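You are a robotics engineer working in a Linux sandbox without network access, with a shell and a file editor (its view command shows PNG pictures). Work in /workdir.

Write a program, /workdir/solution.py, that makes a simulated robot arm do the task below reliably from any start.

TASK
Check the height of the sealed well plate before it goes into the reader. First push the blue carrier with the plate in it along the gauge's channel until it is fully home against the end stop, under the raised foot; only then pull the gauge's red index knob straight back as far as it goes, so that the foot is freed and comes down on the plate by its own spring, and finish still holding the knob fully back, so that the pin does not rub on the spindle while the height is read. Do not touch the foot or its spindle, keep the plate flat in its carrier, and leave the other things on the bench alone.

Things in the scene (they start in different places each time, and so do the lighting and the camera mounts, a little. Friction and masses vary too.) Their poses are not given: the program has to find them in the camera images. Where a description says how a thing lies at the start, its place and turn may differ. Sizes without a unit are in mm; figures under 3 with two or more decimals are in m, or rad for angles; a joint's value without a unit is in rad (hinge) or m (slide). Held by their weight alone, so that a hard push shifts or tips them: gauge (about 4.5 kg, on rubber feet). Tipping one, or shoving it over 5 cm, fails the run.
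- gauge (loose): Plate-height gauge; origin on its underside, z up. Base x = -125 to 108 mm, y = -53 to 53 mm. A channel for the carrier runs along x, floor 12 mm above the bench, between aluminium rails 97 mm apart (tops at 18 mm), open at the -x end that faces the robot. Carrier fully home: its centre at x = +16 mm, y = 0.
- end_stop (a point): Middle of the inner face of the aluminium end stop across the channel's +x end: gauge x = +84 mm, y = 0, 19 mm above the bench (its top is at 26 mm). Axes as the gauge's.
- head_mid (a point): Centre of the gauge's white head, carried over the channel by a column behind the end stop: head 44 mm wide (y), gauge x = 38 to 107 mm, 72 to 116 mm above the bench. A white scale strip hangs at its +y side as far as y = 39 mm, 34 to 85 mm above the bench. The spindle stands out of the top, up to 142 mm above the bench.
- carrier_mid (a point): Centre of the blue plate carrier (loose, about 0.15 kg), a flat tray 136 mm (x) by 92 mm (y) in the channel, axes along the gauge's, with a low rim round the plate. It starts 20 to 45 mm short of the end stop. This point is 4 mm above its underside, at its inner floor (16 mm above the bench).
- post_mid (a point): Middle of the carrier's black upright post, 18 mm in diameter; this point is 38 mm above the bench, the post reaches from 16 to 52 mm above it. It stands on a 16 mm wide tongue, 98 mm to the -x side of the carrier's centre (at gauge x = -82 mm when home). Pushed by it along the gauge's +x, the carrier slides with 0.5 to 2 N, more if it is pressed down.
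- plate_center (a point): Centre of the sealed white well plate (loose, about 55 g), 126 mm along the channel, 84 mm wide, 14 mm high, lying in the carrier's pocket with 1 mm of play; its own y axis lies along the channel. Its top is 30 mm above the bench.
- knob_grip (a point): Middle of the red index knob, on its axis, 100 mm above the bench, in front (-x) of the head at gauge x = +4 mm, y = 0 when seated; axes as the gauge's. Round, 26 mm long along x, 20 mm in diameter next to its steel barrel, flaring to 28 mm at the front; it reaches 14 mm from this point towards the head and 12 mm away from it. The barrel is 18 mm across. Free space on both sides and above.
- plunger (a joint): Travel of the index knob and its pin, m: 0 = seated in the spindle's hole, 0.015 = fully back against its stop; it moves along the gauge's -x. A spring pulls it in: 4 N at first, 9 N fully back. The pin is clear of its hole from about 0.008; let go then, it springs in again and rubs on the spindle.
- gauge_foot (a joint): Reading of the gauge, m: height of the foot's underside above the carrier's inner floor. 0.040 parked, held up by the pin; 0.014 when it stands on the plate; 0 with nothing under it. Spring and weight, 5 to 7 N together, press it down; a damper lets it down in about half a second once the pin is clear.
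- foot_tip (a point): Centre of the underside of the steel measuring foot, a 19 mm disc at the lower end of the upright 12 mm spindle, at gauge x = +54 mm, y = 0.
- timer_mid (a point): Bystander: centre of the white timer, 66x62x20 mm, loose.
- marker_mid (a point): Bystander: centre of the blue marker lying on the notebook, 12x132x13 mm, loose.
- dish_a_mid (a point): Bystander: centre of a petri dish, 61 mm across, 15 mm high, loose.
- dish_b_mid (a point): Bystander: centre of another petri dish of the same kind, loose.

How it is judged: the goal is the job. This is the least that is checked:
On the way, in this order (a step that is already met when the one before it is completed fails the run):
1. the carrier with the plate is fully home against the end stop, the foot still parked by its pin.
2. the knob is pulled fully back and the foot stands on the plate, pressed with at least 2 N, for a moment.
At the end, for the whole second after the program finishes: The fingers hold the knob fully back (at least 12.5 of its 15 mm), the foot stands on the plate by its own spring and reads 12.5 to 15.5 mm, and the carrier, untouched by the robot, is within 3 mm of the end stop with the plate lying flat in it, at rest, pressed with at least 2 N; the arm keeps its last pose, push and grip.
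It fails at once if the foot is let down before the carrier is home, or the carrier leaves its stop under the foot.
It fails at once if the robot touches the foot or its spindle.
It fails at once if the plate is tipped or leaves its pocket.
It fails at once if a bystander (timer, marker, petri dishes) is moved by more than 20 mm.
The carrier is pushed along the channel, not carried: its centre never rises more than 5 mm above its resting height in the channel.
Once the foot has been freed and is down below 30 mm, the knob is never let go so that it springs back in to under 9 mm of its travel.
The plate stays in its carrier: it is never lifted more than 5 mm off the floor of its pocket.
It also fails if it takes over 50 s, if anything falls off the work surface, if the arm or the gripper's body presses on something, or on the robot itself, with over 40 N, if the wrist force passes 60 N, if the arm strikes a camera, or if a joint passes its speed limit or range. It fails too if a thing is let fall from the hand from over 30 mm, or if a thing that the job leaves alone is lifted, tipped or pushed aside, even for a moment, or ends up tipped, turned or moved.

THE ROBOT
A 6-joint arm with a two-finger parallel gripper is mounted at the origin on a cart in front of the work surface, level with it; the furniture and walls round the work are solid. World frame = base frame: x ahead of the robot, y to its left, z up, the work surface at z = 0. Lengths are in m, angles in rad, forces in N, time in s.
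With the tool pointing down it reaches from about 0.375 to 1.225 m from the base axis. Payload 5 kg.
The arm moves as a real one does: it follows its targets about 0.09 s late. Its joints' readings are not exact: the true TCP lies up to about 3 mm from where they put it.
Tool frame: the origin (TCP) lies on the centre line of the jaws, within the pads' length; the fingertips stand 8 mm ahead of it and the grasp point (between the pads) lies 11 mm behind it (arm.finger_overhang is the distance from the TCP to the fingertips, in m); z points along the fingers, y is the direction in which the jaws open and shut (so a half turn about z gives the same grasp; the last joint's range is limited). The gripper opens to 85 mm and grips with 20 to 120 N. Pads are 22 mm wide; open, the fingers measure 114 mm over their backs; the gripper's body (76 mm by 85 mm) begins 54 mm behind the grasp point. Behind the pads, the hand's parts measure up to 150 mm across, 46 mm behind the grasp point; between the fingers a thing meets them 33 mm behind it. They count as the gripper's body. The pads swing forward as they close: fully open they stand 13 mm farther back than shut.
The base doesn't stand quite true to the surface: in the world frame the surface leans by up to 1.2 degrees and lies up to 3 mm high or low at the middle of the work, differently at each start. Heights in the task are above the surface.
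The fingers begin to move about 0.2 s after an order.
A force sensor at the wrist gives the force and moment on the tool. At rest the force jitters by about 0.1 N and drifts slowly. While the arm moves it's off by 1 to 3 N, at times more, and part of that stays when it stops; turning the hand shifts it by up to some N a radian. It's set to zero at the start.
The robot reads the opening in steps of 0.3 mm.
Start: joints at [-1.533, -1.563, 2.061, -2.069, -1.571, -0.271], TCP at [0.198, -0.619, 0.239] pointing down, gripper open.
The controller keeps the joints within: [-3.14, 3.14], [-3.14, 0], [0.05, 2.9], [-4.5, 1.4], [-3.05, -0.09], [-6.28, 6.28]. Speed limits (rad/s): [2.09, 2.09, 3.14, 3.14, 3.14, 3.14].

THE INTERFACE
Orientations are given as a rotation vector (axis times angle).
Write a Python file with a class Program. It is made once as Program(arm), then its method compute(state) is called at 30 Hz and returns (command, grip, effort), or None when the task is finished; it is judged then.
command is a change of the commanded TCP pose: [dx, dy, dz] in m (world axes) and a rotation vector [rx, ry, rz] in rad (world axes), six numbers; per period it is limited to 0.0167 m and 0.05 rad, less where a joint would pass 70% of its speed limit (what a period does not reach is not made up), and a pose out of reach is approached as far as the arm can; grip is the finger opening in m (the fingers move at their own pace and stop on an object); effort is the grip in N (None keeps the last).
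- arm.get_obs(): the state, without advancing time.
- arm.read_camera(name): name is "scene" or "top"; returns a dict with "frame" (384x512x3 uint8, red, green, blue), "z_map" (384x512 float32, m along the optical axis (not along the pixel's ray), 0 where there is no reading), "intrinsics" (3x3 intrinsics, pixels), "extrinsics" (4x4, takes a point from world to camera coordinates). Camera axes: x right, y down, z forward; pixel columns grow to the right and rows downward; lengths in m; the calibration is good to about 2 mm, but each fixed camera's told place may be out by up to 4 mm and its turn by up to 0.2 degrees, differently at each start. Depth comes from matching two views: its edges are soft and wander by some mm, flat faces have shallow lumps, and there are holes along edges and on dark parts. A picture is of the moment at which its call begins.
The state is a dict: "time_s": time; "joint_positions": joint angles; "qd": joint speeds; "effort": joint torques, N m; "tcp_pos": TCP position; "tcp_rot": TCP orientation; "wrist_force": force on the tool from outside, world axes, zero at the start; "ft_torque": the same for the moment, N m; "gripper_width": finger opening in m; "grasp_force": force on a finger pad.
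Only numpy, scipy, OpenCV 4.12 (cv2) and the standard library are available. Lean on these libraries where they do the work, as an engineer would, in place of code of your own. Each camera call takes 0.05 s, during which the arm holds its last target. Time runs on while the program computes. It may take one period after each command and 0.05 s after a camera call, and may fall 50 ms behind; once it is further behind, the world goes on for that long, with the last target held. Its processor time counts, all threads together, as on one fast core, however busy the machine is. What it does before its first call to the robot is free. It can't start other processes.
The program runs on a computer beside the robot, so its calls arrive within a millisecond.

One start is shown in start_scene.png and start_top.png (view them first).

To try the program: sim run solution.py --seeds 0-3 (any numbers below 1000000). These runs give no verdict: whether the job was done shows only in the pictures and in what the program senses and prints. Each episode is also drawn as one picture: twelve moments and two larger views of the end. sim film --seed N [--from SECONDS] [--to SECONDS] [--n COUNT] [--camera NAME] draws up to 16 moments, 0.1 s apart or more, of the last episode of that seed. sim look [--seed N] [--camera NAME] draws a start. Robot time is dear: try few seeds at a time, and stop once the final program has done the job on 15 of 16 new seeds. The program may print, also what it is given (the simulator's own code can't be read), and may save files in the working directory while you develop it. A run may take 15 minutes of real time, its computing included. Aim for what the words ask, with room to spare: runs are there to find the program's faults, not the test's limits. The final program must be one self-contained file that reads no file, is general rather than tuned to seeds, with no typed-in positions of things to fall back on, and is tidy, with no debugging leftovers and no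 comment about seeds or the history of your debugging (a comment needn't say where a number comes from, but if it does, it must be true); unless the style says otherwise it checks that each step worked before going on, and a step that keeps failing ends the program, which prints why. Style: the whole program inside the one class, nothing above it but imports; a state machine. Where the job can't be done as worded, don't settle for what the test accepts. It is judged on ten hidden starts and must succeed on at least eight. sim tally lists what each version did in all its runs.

View /workdir/start_scene.png

View /workdir/start_top.png

```bash
cd /workdir; ls -la; sim --help; sim run --help; sim film --help; sim look --help; python3 -V; nproc
```

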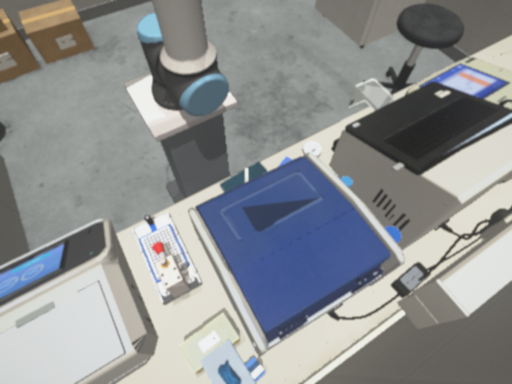

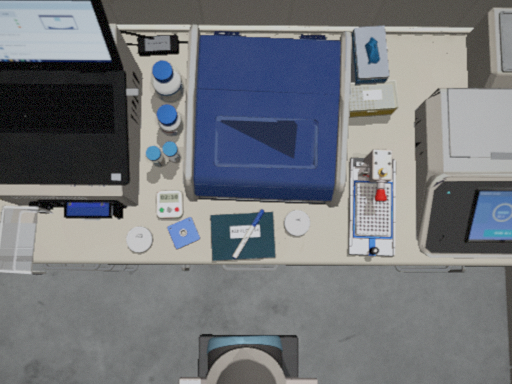

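```text
total 580
drwxr-xr-x  3 agent agent   4096 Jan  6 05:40 .
drwxr-xr-x 23 root  root    4096 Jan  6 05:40 ..
drwxr-xr-x  2 agent agent   4096 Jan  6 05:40 pics
-rw-r--r--  1 agent agent 266448 Jan  1  1970 start_scene.png
-rw-r--r--  1 agent agent 309654 Jan  1  1970 start_top.png
usage: sim [-h] {run,look,film,tally} ...

positional arguments:
  {run,look,film,tally}

options:
  -h, --help            show this help message and exit
usage: sim run [-h] [--seeds SEEDS] [--film] program

positional arguments:
  program

options:
  -h, --help     show this help message and exit
  --seeds SEEDS
  --film
usage: sim film [-h] [--seed SEED] [--from START] [--to STOP] [--n N]
                [--camera CAMERA]

options:
  -h, --help       show this help message and exit
  --seed SEED
  --from START
  --to STOP
  --n N
  --camera CAMERA
usage: sim look [-h] [--seed SEED] [--camera CAMERA]

options:
  -h, --help       show this help message and exit
  --seed SEED
  --camera CAMERA
Python 3.13.15
4
```

```bash
cd /workdir; for s in 1 2 3; do sim look --seed $s --camera top; done; sim look --seed 1; ls pics; python3 -c "import cv2,scipy,numpy; print(cv2.__version__, scipy.__version__)"; python3 -c "import matplotlib; print('mpl')"
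```

```bash
cd /workdir; mkdir -p data; cat > cap.py <<'E'
import numpy as np, pickle, time, os
class Program:
    def __init__(self, arm):
        self.arm=arm
        print([a for a in dir(arm) if not a.startswith('_')], arm.finger_overhang)
    def compute(self, s):
        d={'state':s}
        for n in ('top','scene'):
            d[n]=[self.arm.read_camera(n) for _ in range(4)]
        k=len(os.listdir('data'))
        pickle.dump(d,open(f'data/c{k}.pkl','wb'))
        print(k,s)
        return None
E
sim run cap.py --seeds 0-5; ls data pics
```

```text
picture: /workdir/pics/look_1.png
picture: /workdir/pics/look_2.png
picture: /workdir/pics/look_3.png
picture: /workdir/pics/look_4.png
look_1.png
look_2.png
look_3.png
look_4.png
4.12.0 1.16.1
Traceback (most recent call last):
  File "<string>", line 1, in <module>
    import matplotlib; print('mpl')
    ^^^^^^^^^^^^^^^^^
ModuleNotFoundError: No module named 'matplotlib'
```

```text
seed 0: ran (1.7 s)
  peaks (forces smoothed over 0.04 s; joint_speed as a share of its limit): {'wrist_N': 0.04, 'joint_speed': 0.0}
  printed:
    ['MotionError', 'finger_overhang', 'get_obs', 'read_camera'] 0.008
    3 {'time_s': 0.0, 'joint_positions': array([-1.5330243 , -1.56331338,  2.06124661, -2.06879078, -1.57079867,
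           -0.27106336]), 'qd': array([ 0.00182875, -0.00088528, -0.00386131, -0.00136032, -0.00279341,
           -0.00012638]), 'effort': array([-3.51091284e-01, -4.12347238e+01, -4.16734812e+01, -4.14145761e+00,
            1.25843617e-02,  3.65091390e-03]), 'tcp_pos': array([ 0.19752504, -0.61925117,  0.23932445]), 'tcp_rot': array([ 2.53663739e+00, -1.85331167e+00,  5.67419535e-05]), 'wrist_force': array([0., 0., 0.]), 'ft_torque': array([-6.56446320e-05, -9.23640944e-04,  5.58720013e-04]), 'grasp_force': 0.0, 'gripper_width': 0.085407}
seed 1: ran (1.7 s)
  peaks (forces smoothed over 0.04 s; joint_speed as a share of its limit): {'wrist_N': 0.06, 'joint_speed': 0.0}
  printed:
    ['MotionError', 'finger_overhang', 'get_obs', 'read_camera'] 0.008
    2 {'time_s': 0.0, 'joint_positions': array([-1.532995  , -1.56328634,  2.06120526, -2.06882   , -1.57079041,
           -0.27098506]), 'qd': array([-0.00031879,  0.00087669, -0.00211823, -0.00115038,  0.00506047,
            0.00300464]), 'effort': array([ 7.42539822e-01, -4.21087333e+01, -4.14063991e+01, -4.11614165e+00,
            5.66575797e-02,  8.34785818e-03]), 'tcp_pos': array([ 0.19754675, -0.61927802,  0.23933672]), 'tcp_rot': array([ 2.53656856e+00, -1.85335669e+00,  1.09322054e-04]), 'wrist_force': array([0., 0., 0.]), 'ft_torque': array([0.01070552, 0.0071366 , 0.00403396]), 'grasp_force': 0.0, 'gripper_width': 0.085407}
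seed 2: ran (1.7 s)
  peaks (forces smoothed over 0.04 s; joint_speed as a share of its limit): {'wrist_N': 0.03, 'joint_speed': 0.0}
  printed:
    ['MotionError', 'finger_overhang', 'get_obs', 'read_camera'] 0.008
    0 {'time_s': 0.0, 'joint_positions': array([-1.53295514, -1.56328531,  2.0612242 , -2.06879346, -1.57082263,
           -0.27096146]), 'qd': array([-0.00082999, -0.00121734,  0.00330579,  0.00045042,  0.00460597,
           -0.00304835]), 'effort': array([-6.05554366e-01, -4.10595905e+01, -4.17302973e+01, -4.14676335e+00,
            5.31003956e-03, -6.36809084e-03]), 'tcp_pos': array([ 0.19756168, -0.61925257,  0.23932112]), 'tcp_rot': array([ 2.53659696e+00, -1.85334581e+00,  2.43026718e-05]), 'wrist_force': array([0., 0., 0.]), 'ft_torque': array([-0.00016434,  0.00155528,  0.00117283]), 'grasp_force': 0.0, 'gripper_width': 0.085407}
seed 3: ran (1.7 s)
  peaks (forces smoothed over 0.04 s; joint_speed as a share of its limit): {'wrist_N': 0.03, 'joint_speed': 0.0}
  printed:
    ['MotionError', 'finger_overhang', 'get_obs', 'read_camera'] 0.008
    1 {'time_s': 0.0, 'joint_positions': array([-1.53298362, -1.5632906 ,  2.06119477, -2.06879682, -1.5707506 ,
           -0.27100084]), 'qd': array([-0.00220956,  0.00165036,  0.00083705,  0.00147059, -0.0003022 ,
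           -0.00153419]), 'effort': array([-9.94697611e-01, -4.17181480e+01, -4.15323134e+01, -4.11824871e+00,
           -2.34286322e-02, -1.35984916e-03]), 'tcp_pos': array([ 0.19756498, -0.61927439,  0.23934313]), 'tcp_rot': array([ 2.53661899e+00, -1.85334071e+00,  1.50171898e-04]), 'wrist_force': array([0., 0., 0.]), 'ft_torque': array([-0.00842786,  0.00132004,  0.00642477]), 'grasp_force': 0.0, 'gripper_width': 0.085407}
seed 4: ran (1.7 s)
  peaks (forces smoothed over 0.04 s; joint_speed as a share of its limit): {'wrist_N': 0.02, 'joint_speed': 0.0}
  printed:
    ['MotionError', 'finger_overhang', 'get_obs', 'read_camera'] 0.008
    5 {'time_s': 0.0, 'joint_positions': array([-1.53298795, -1.56328511,  2.06121589, -2.06877294, -1.57078426,
           -0.27100279]), 'qd': array([-0.00014329,  0.00103973, -0.00044596, -0.00229469, -0.00029306,
            0.00066151]), 'effort': array([ 6.27560176e-01, -4.23200741e+01, -4.13562325e+01, -4.10860634e+00,
            2.99037856e-02, -4.93346767e-03]), 'tcp_pos': array([ 0.19755213, -0.61925748,  0.2393237 ]), 'tcp_rot': array([ 2.53663192e+00, -1.85335479e+00,  5.95134007e-05]), 'wrist_force': array([0., 0., 0.]), 'ft_torque': array([ 0.00149504, -0.00279622,  0.01308493]), 'grasp_force': 0.0, 'gripper_width': 0.085407}
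seed 5: ran (1.7 s)
  peaks (forces smoothed over 0.04 s; joint_speed as a share of its limit): {'wrist_N': 0.03, 'joint_speed': 0.0}
  printed:
    ['MotionError', 'finger_overhang', 'get_obs', 'read_camera'] 0.008
    4 {'time_s': 0.0, 'joint_positions': array([-1.5329815 , -1.56331636,  2.06120827, -2.06884167, -1.5707785 ,
           -0.27103986]), 'qd': array([ 0.00097019,  0.0037144 , -0.00141621, -0.0034955 ,  0.00096136,
           -0.00037508]), 'effort': array([-5.71405621e-01, -4.08290764e+01, -4.18157290e+01, -4.14610181e+00,
            2.11344316e-03,  4.14692782e-03]), 'tcp_pos': array([ 0.19755857, -0.61927791,  0.23935625]), 'tcp_rot': array([ 2.53660696e+00, -1.85325189e+00,  1.71398427e-04]), 'wrist_force': array([0., 0., 0.]), 'ft_torque': array([-0.01259281, -0.00442903, -0.00107434]), 'grasp_force': 0.0, 'gripper_width': 0.085407}
6 run
data:
c0.pkl
c1.pkl
c2.pkl
c3.pkl
c4.pkl
c5.pkl

pics:
look_1.png
look_2.png
look_3.png
look_4.png
```

```bash
cd /workdir; cat > v.py <<'E'
import pickle,numpy as np,cv2
np.set_printoptions(precision=4,suppress=True)
ims=[]
for k in range(6):
    d=pickle.load(open(f'data/c{k}.pkl','rb'))
    row=[]
    for n in('top','scene'):
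        c=d[n][0]; E=c['extrinsics']; 
        print(k,n,np.linalg.inv(E)[:3,3],np.linalg.inv(E)[:3,2],c['intrinsics'].ravel()[[0,2,4,5]])
        row.append(c['frame'][...,::-1])
    ims.append(np.hstack(row))
cv2.imwrite('pics/all.png',np.vstack([np.hstack(ims[i:i+2]) for i in(0,2,4)]))
E
python3 v.py
```

View /workdir/pics/all.png

```text
0 top [ 0.3744 -0.0291  1.4126] [ 0.1267  0.016  -0.9918] [589.5983 253.0824 589.5983 197.2563]
0 scene [ 0.8972 -0.2401  0.8545] [-0.4025  0.2433 -0.8825] [318.9697 256.4586 318.9697 189.753 ]
1 top [ 0.3669 -0.0182  1.4035] [ 0.1304  0.0094 -0.9914] [589.5983 253.0824 589.5983 197.2563]
1 scene [ 0.892  -0.222   0.8644] [-0.3975  0.2537 -0.8818] [318.9697 256.4586 318.9697 189.753 ]
2 top [ 0.4178 -0.0014  1.3896] [ 0.0867 -0.0091 -0.9962] [589.5983 253.0824 589.5983 197.2563]
2 scene [ 0.9336 -0.2076  0.8448] [-0.4112  0.242  -0.8788] [318.9697 256.4586 318.9697 189.753 ]
3 top [ 0.393  -0.007   1.3931] [ 0.1275  0.0094 -0.9918] [589.5983 253.0824 589.5983 197.2563]
3 scene [ 0.9045 -0.2358  0.8465] [-0.4284  0.2449 -0.8698] [318.9697 256.4586 318.9697 189.753 ]
4 top [ 0.3709 -0.0282  1.4133] [ 0.1347  0.0131 -0.9908] [589.5983 253.0824 589.5983 197.2563]
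4 scene [ 0.9105 -0.2145  0.8441] [-0.4026  0.2537 -0.8795] [318.9697 256.4586 318.9697 189.753 ]
5 top [0.4129 0.0004 1.3895] [ 0.1181 -0.0125 -0.9929] [589.5983 253.0824 589.5983 197.2563]
5 scene [ 0.9261 -0.2025  0.8701] [-0.4111  0.2101 -0.887 ] [318.9697 256.4586 318.9697 189.753 ]
```

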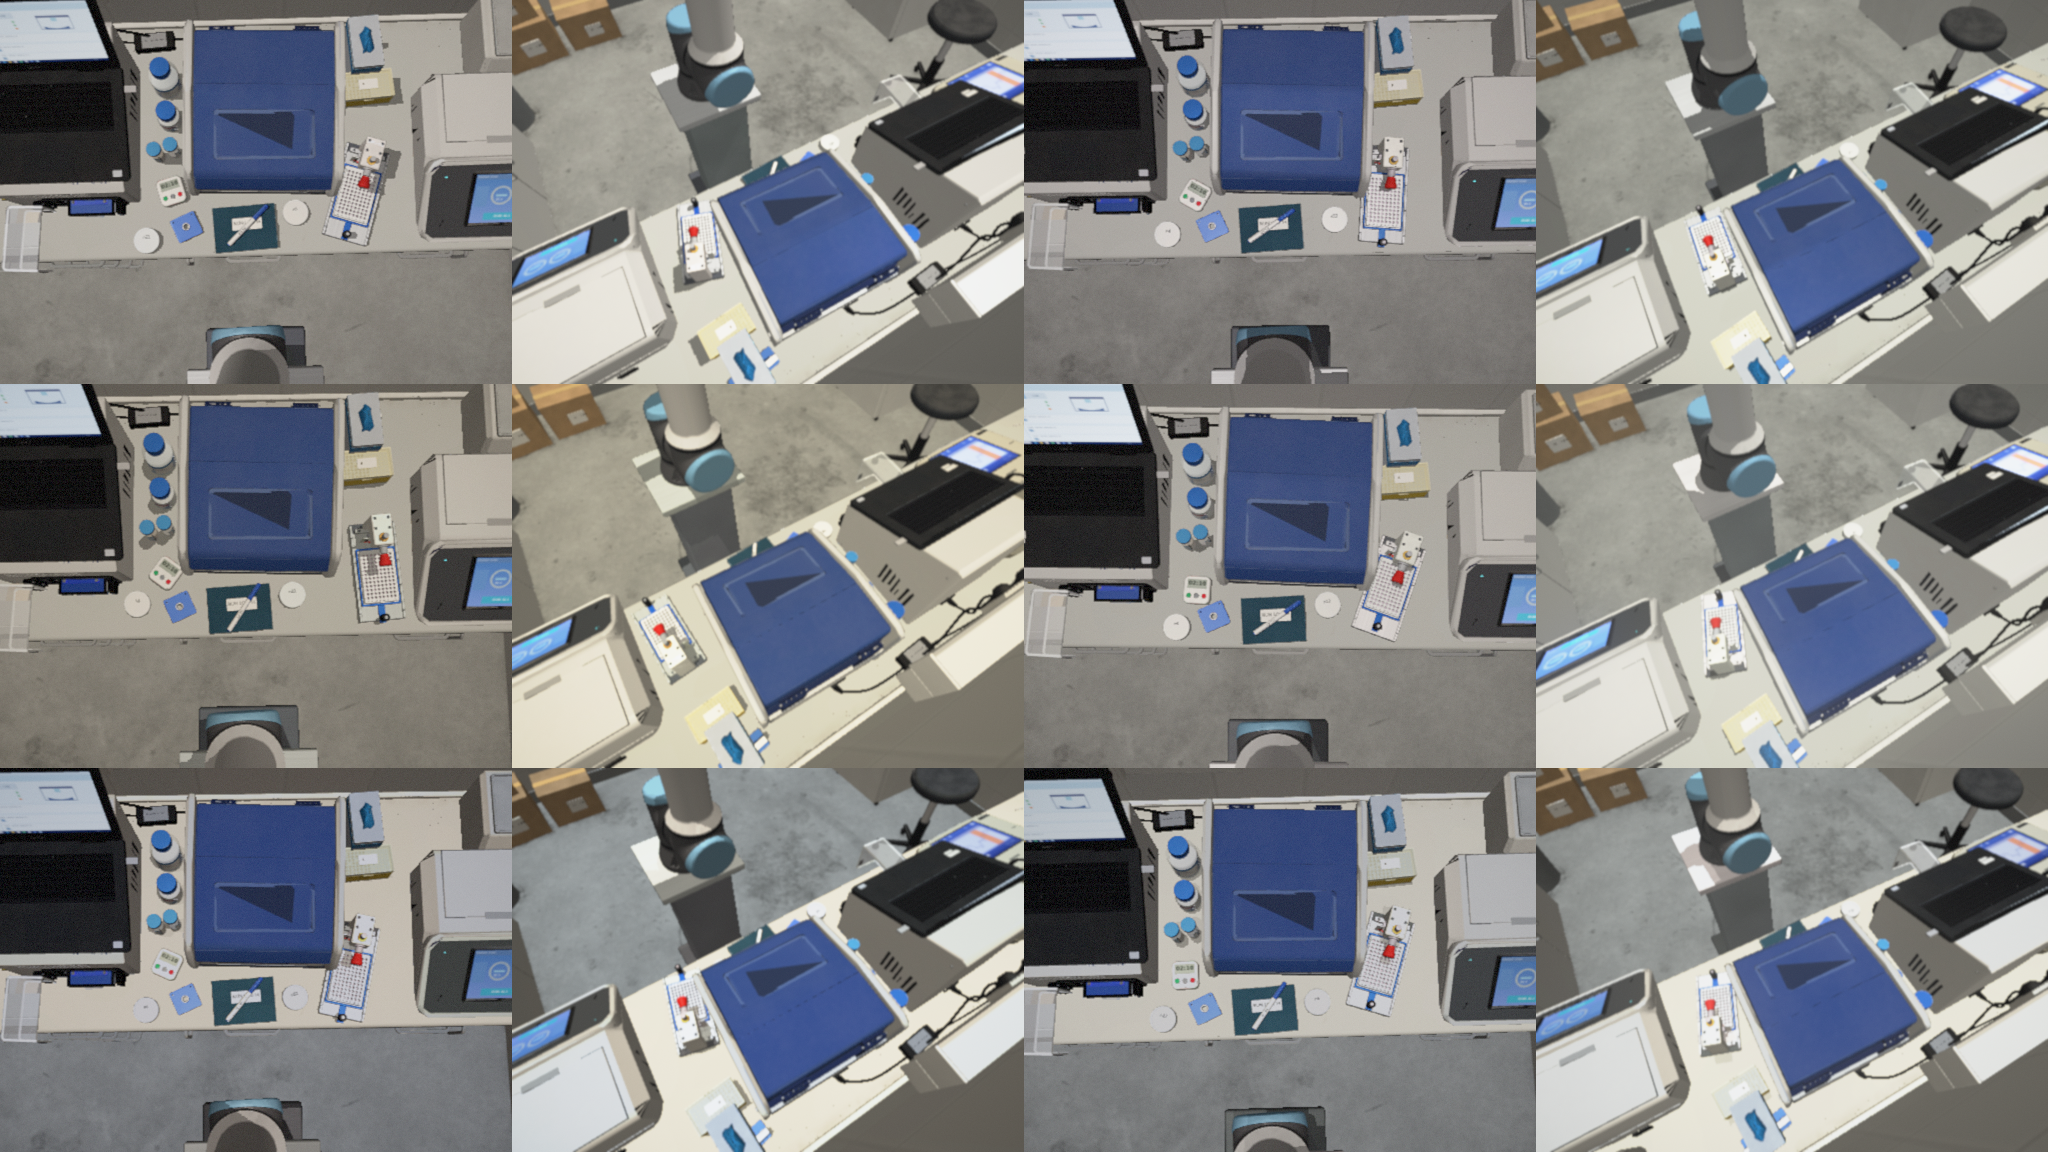

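```bash
cd /workdir; cat > lib.py <<'E'
import pickle,numpy as np,cv2
np.set_printoptions(precision=4,suppress=True,linewidth=200)
def load(k): return pickle.load(open(f'data/c{k}.pkl','rb'))
def cloud(c,z=None):
    K=c['intrinsics'];T=np.linalg.inv(c['extrinsics']);z=c['z_map'] if z is None else z
    v,u=np.mgrid[:384,:512]
    P=np.dstack([(u-K[0,2])/K[0,0]*z,(v-K[1,2])/K[1,1]*z,z])@T[:3,:3].T+T[:3,3]
    P[z==0]=np.nan
    return P
E
cat > v.py <<'E'
from lib import *
rows=[]
for k in (0,2,4):
    d=load(k); row=[]
    for n in('top','scene'):
        c=d[n][0]; P=cloud(c); f=c['frame'].astype(int)
        m=(f[...,0]>1.8*f[...,1]+10)&(f[...,0]>1.8*f[...,2])&(P[...,2]>0.06)&(P[...,2]<0.14)
        v,u=np.nonzero(m); print(k,n,len(v),np.median(P[m],0),P[m].max(0),P[m].min(0))
        v=int(np.median(v));u=int(np.median(u))
        sl=np.s_[v-60:v+70,u-45:u+45]
        h=cv2.applyColorMap(np.clip((np.nan_to_num(P[...,2])+0.01)/0.16*255,0,255).astype(np.uint8),cv2.COLORMAP_TURBO); h[c['z_map']==0]=0
        row+=[cv2.resize(c['frame'][sl][...,::-1],None,fx=5,fy=5,interpolation=cv2.INTER_CUBIC),cv2.resize(h[sl],None,fx=5,fy=5,interpolation=0)]
        print('frame diffs',np.nanstd(d[n][0]['z_map'][sl]-d[n][1]['z_map'][sl]),np.median(abs(d[n][0]['z_map'][sl]-d[n][1]['z_map'][sl])), np.std(d[n][0]['frame'][sl].astype(float)-d[n][1]['frame'][sl]))
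    rows.append(np.hstack(row))
cv2.imwrite('pics/all.png',np.vstack(rows))
d=load(0)
hs=[]
for n in('top','scene'):
    P=cloud(d[n][0]); h=cv2.applyColorMap(np.clip((np.nan_to_num(P[...,2])+0.02)/0.42*255,0,255).astype(np.uint8),cv2.COLORMAP_TURBO); hs.append(h)
cv2.imwrite('pics/h.png',cv2.resize(np.hstack(hs),None,fx=2,fy=2))
P=cloud(d['top'][0]).reshape(-1,3)
print('     ',' '.join('%4d'%(y*100) for y in np.arange(0.1,-0.66,-0.02)))
for x in np.arange(0.9,0.3,-0.02):
    print('%.2f '%x,' '.join('%4d'%(1000*np.max(P[(abs(P[:,0]-x)<.01)&(abs(P[:,1]-y)<.01),2],initial=-0.099)) for y in np.arange(0.1,-0.66,-0.02)))
E
python3 v.py
```

View /workdir/pics/all.png

View /workdir/pics/h.png

```text
0 top 102 [ 0.5674 -0.2569  0.1038] [0.5847 0.2872 0.1166] [ 0.5438 -0.2696  0.0696]
frame diffs 0.2413795 0.0031815171 2.243410800985932
0 scene 69 [ 0.5651 -0.2541  0.1003] [ 0.5772 -0.2425  0.1075] [ 0.5493 -0.2649  0.0696]
frame diffs 0.22643898 0.002075225 0.9055632241226999
2 top 112 [ 0.5712 -0.3018  0.105 ] [ 0.618  -0.2788  0.1156] [ 0.5619 -0.3197  0.0633]
frame diffs 0.26734704 0.0033070445 2.289833454399242
2 scene 80 [ 0.5783 -0.308   0.107 ] [ 0.5912 -0.2987  0.1127] [ 0.5691 -0.3212  0.0756]
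frame diffs 0.20072854 0.0018814504 0.8897131487722989
4 top 80 [ 0.5583 -0.2467  0.0985] [0.6121 0.2902 0.1089] [ 0.5214 -0.2564  0.0722]
frame diffs 0.2783601 0.0032145977 2.210448122243327
4 scene 79 [ 0.5638 -0.2453  0.1043] [ 0.577  -0.234   0.1089] [ 0.5492 -0.2563  0.0888]
frame diffs 0.24431777 0.0019261241 0.8728063974205201
        10    8    6    3    1    0   -2   -4   -6   -8  -10  -12  -14  -16  -18  -20  -22  -24  -26  -28  -30  -32  -34  -36  -38  -40  -42  -44  -46  -48  -50  -52  -54  -56  -58  -60  -62  -64
0.90   248  210  221  211  213  -99  159  165  -99  -99  -99  202  204  -99  -99  216  203  131  133  144  123   97   23   -1    0    0    1   -1   -1    0   -2  133  195  191  190  -99  -99  -99
0.88   259  247  247  245  240  237  234  239  237  219  236  236  236  233  219  246  226  134  131  141  123  101   26    0   -2   -1    1    0   -1    1   -3  136  196  193  191  -99  -99  -99
0.86   259  251  252  252  252  250  253  250  250  247  250  249  247  247  246  253  230  121  122  130  122  106   37   10    0    1    0    2    2    3   -1   93  195  195  191  -99  -99  -99
0.84   255  251  250  250  253  252  252  251  251  252  251  248  245  248  246  253  218  118  119  123  122  108   58   32    3    2    3   39   32   42   37  113  194  193  192  -99  -99  -99
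0.82   256  252  250  253  254  253  250  252  250  251  250  249  245  248  247  249  210   82   98   70   66   69   66   33    7    3   27   24  -99  -99   86  130  193  190  186  139  -99  -99
0.80   251  251  254  253  253  253  252  251  249  247  248  246  246  246  247  249  217   95   70   71   68   67   69   35    5   43   26  -99  -99  143  155  166  157  170  148  -99  -99  -99
0.78   250  251  252  253  254  252  253  251  249  250  249  250  247  246  246  255  -99   95   69   69   67   67   67   17   75  214  212  214  218  214  218  213  220  218  -99  -99  -99  -99
0.76   250  252  253  251  249  250  252  250  247  249  250  249  249  246  249  253  207   86   -1   51    0   -1    0    0  228  236  235  234  237  236  234  235  236  -99  -99  -99  -99  -99
0.74   251  251  252  249  250  250  249  245  246  248  249  251  246  244  249  249  -99   41    3    0   -1    0    2  207  229  238  238  236  235  237  235  234  236  -99  -99  -99  -99  -99
0.72   250  247  249  246  249  244  244  242  244  245  242  243  246  245  243  248  132   43    4    2    0   -2    3  211  228  235  237  237  233  233  238  236  235  -99  -99  -99  -99  -99
0.70   245  246  245  240  241  242  242  241  241  242  239  239  240  239  238  242  153   28    0   35   23   11    2  216  226  236  236  234  234  234  236  235  235  -99  -99  -99  -99  -99
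0.68   237  238  236  236  235  232  234  232  235  232  233  234  236  237  234  235  -99   27   95   93   78   49   20  210  229  235  234  236  235  236  234  234  233  -99  -99  -99  -99  -99
0.66   235  235  232  232  231  229  228  231  230  228  226  229  233  232  231  230   38   35  113  113  115   87   16  206  230  235  236  237  235  237  236  234  232  -99  -99  -99  -99  -99
0.64   233  232  230  226  225  226  227  227  226  229  224  223  232  228  228  228   53   63  115  117  114   67   11  209  229  236  236  236  235  235  240  237  237  -99  -99  -99  -99  -99
0.62   229  229  226  223  219  222  223  219  223  221  223  220  223  223  225  225   48   31  128  137  111   41   12  197  229  236  236  235  233  241  240  240  236  -99  -99  -99  -99  -99
0.60   223  221  220  221  219  220  218  219  219  221  221  218  218  220  221  221   49   31  114  113   99   21    5  198  230  235  237  238  234  234  235  235  230  -99  -99  -99  -99  -99
0.58   219  217  218  216  214  213  212  213  215  216  218  216  215  215  222  215   70   93  111   97   27   17    0  220  231  239  239  237  235  237  237  236  230  -99  -99  -99  -99  -99
0.56   204  204  206  206  206  203  201  203  200  201  200  206  204  204  207  208   47  110  116   75   28    9    0  219  229  226  223  223  223  228  229  226  221  -99  -99  -99  -99  -99
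0.54    10    8   12   20   13   14   14   16    8  166   17   15    9    2  161  151   31   30   27   28   21    1    1  209  211  208  208  207  210  209  209  211  208  -99  -99  -99  -99  -99
0.52    13   19   17   18   15   17   25   20    8   17   19   19   15    2   13   26   33   31   29   28   14    2    0  190  195  198  195  191  195  192  191  192  195  171  -99  -99  -99  -99
0.50    12   21   20   19   15   23   21   14    7   15   17   21   13    2   18   29   31   31   28   35   10    3    0  176  177  179  178  179  180  178  175  173  173  168  -99  -99  -99  -99
0.48     9   18   19   19   22   20   17   17   11    3   15   11    1    3   18   17   19   17   30   25    3    0   -2  163  162  164  164  163  169  163  162  164  161  159  -99  -99  -99  -99
0.46     6   14   18   22   19   15   17   16   15    6    2    2    2    4   16   17   49   35   12   12    0    3   -1  149  147  146  146  150  156  149  147  147  149  149  -99  -99  -99  -99
0.44     6   18   21   21   16   15   19   13   13    3    2    4    2    3    2    0   41   22   14    6    4    2    1    0  136  132  131  134  137  133  131  128  127  131  103   26  -99  -99
0.42     5   19   19   17   11   11   15    4    0    3    0    1    2    3    4   -1    2    2    6    0    4    0   -2   -1   -2   99  100   88   27   27    4   78   75   23   15   38   10  -45
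0.40   -99  -99  -99  -99  -99  -99  -99  -99  -99  -99  -99  -99  -99  -99  -99  -99  -99  -99  -99  -99  -99  -99  -99  -99  -99  -99  -99  -99  -99  -99  -99  -99  -99  -99  -99  -99  -99  -99
0.38   -99  -99  -99  -99  -99  -99  -99  -99  -99  -99  -99  -99  -99  -99  -99  -99  -99  -99  -99  -99  -99  -99  -99  -99  -99  -99  -99  -99  -99  -99  -99  -99  -99  -99  -99  -99  -99  -99
0.36   -99  -99  -99  -99  -99  -99  -99  -99  -99  -99  -99  -99  -99  -99  -99  -99  -99  -99  -99  -99  -99  -99  -99  -99  -99  -99  -99  -99  -99  -99  -99  -99  -99  -99  -99  -99  -99  -99
0.34   -99  -99  -99  -99  -99  -99  -99  -99  -99  -99  -99  -99  -99  -99  -99  -99  -99  -99  -99  -99  -99  -99  -99  -99  -99  -99  -99  -99  -99  -99  -99  -99  -99  -99  -99  -99  -99  -99
0.32   -99  -99  -99  -99  -99  -99  -99  -99  -99  -99  -99  -99  -99  -99  -99  -99  -99  -99  -99  -99  -99  -99  -99  -99  -99  -99  -99  -99  -99  -99  -99  -99  -99  -99  -99  -99  -99  -99
0.30   -99  -99  -99  -99  -99  -99  -99  -99  -99  -99  -99  -99  -99  -99  -99  -99  -99  -99  -99  -99  -99  -99  -99  -99  -99  -99  -99  -99  -99  -99  -99  -99  -99  -99  -99  -99  -99  -99
```

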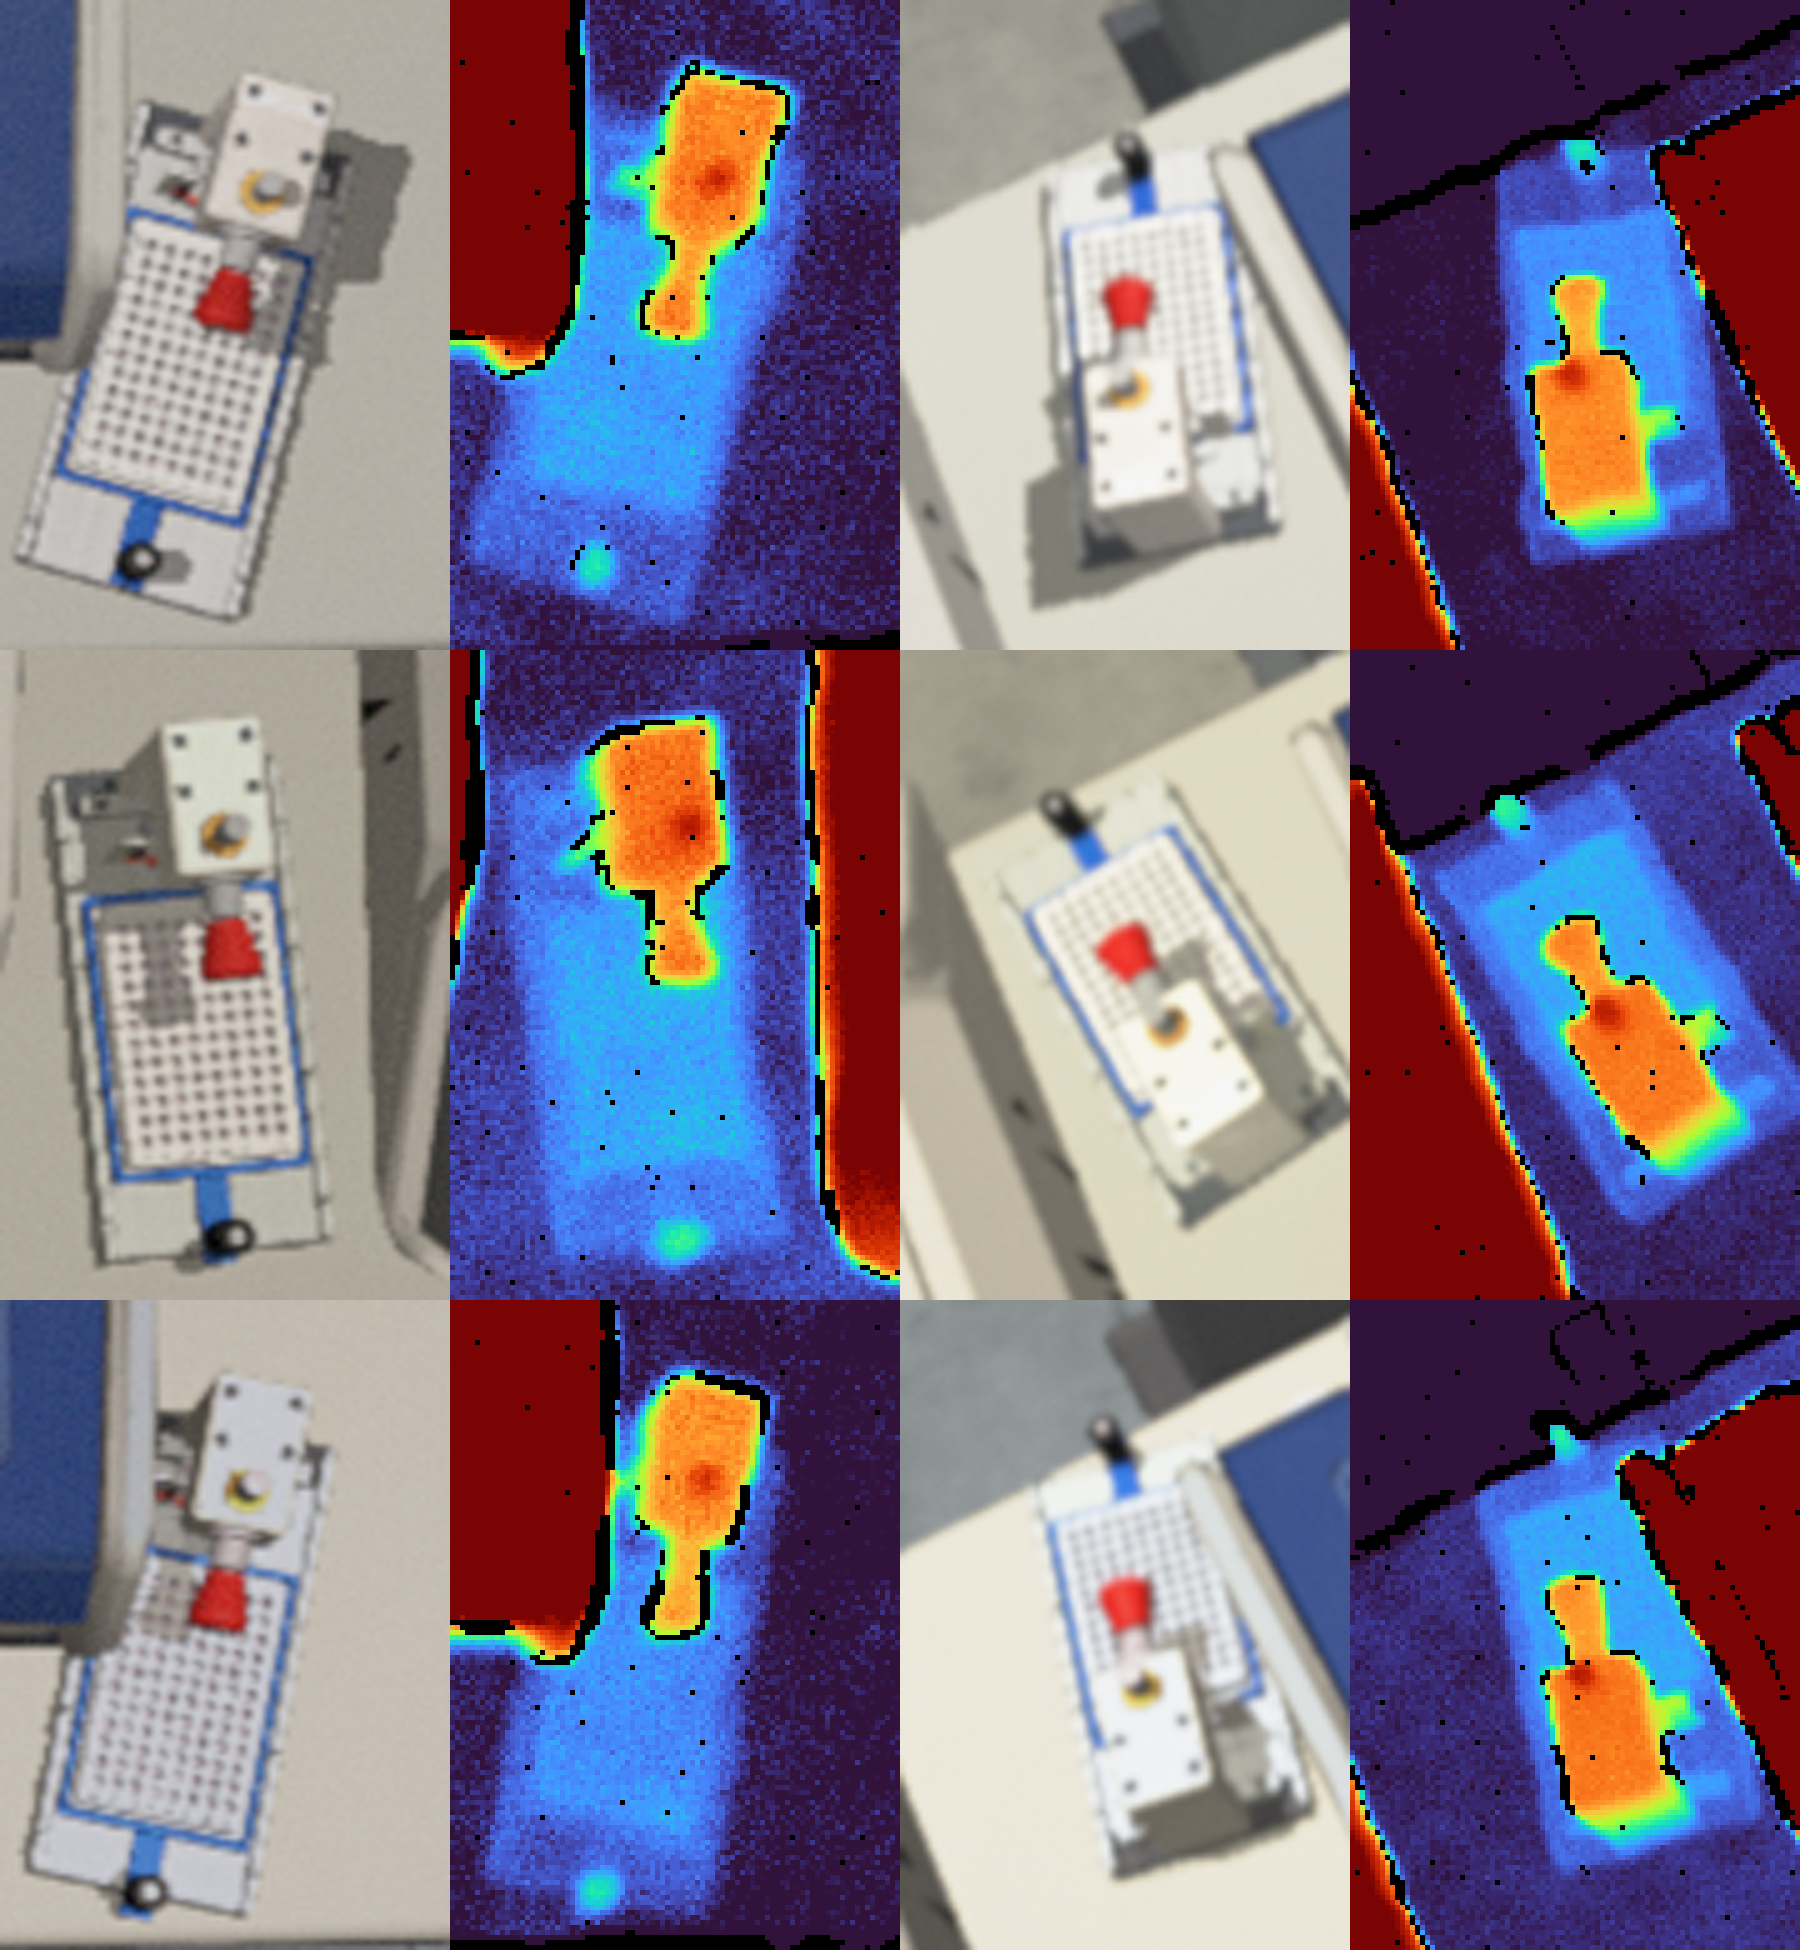

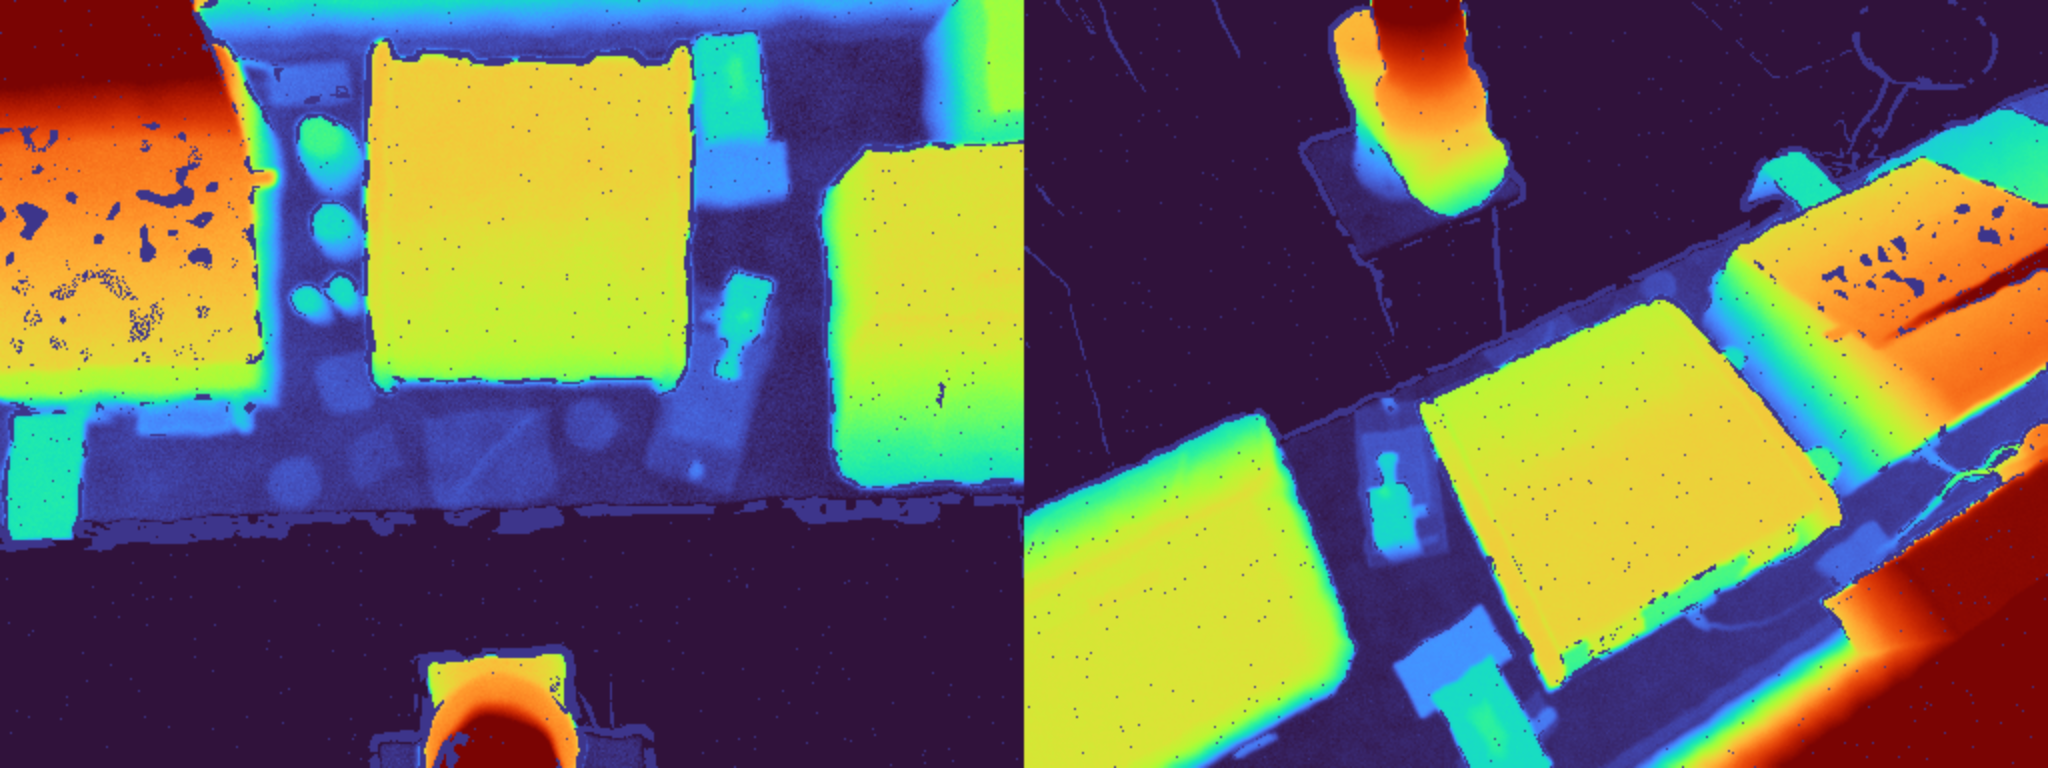

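```bash
cd /workdir; cat > fk.py <<'E'
import numpy as np
from scipy.spatial.transform import Rotation as R
np.set_printoptions(precision=4,suppress=True)
def fk(q,P):
    d1,a2,a3,d4,d5,d6=P
    T=np.diag([-1.,-1,1,1]);out=[]
    for t,d,a,al in zip(q,[d1,0,0,d4,d5,d6],[0,a2,a3,0,0,0],[np.pi/2,0,0,np.pi/2,-np.pi/2,0]):
        c,s,ca,sa=np.cos(t),np.sin(t),np.cos(al),np.sin(al)
        T=T@np.array([[c,-s*ca,s*sa,a*c],[s,c*ca,-c*sa,a*s],[0,sa,ca,d],[0,0,0,1]]);out.append(T)
    return out
if __name__=='__main__':
  q=[-1.533,-1.5633,2.0612,-2.0688,-1.5708,-0.271]
  for P in ([.1807,-.6127,-.57155,.17415,.11985,.11655],[.1273,-.612,-.5723,.163941,.1157,.0922],[.1625,-.425,-.3922,.1333,.0997,.0996]):
    o=fk(q,P);print([t[:3,3] for t in o]);print(o[-1][:3,:3])
  print(R.from_rotvec([2.5366,-1.8533,0]).as_matrix())
E
python3 fk.py
for s in $(seq 6 21); do sim look --seed $s --camera top >/dev/null; done; ls pics
python3 - <<'E'
import cv2,numpy as np
ims=[cv2.imread(f'/workdir/pics/look_{i}.png') for i in range(5,21)]
print(ims[0].shape)
s=ims[0].shape[1]/512
ims=[cv2.resize(i[int(90*s):int(290*s),int(290*s):int(470*s)],(450,500)) for i in ims]
cv2.imwrite('/workdir/pics/all.png',np.vstack([np.hstack(ims[i:i+4]) for i in range(0,16,4)]))
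E
```

View /workdir/pics/all.png

```text
[array([0.    , 0.    , 0.1807]), array([ 0.0002, -0.0046,  0.7934]), array([ 0.0191, -0.5064,  0.5204]), array([ 0.1932, -0.4998,  0.5204]), array([ 0.1977, -0.6196,  0.5204]), array([ 0.1977, -0.6196,  0.4039])]
[[-0.9527 -0.3039  0.    ]
 [-0.3039  0.9527 -0.0001]
 [ 0.     -0.0001 -1.    ]]
[array([0.    , 0.    , 0.1273]), array([ 0.0002, -0.0046,  0.7393]), array([ 0.0192, -0.507 ,  0.466 ]), array([ 0.183 , -0.5008,  0.466 ]), array([ 0.1874, -0.6165,  0.466 ]), array([ 0.1874, -0.6165,  0.3738])]
[[-0.9527 -0.3039  0.    ]
 [-0.3039  0.9527 -0.0001]
 [ 0.     -0.0001 -1.    ]]
[array([0.    , 0.    , 0.1625]), array([ 0.0001, -0.0032,  0.5875]), array([ 0.0131, -0.3475,  0.4002]), array([ 0.1463, -0.3425,  0.4002]), array([ 0.1501, -0.4421,  0.4002]), array([ 0.1501, -0.4421,  0.3006])]
[[-0.9527 -0.3039  0.    ]
 [-0.3039  0.9527 -0.0001]
 [ 0.     -0.0001 -1.    ]]
[[ 0.3039 -0.9527 -0.0001]
 [-0.9527 -0.3039 -0.0001]
 [ 0.0001  0.0001 -1.    ]]
all.png
h.png
look_1.png
look_10.png
look_11.png
look_12.png
look_13.png
look_14.png
look_15.png
look_16.png
look_17.png
look_18.png
look_19.png
look_2.png
look_20.png
look_3.png
look_4.png
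look_5.png
look_6.png
look_7.png
look_8.png
look_9.png
(384, 512, 3)
```

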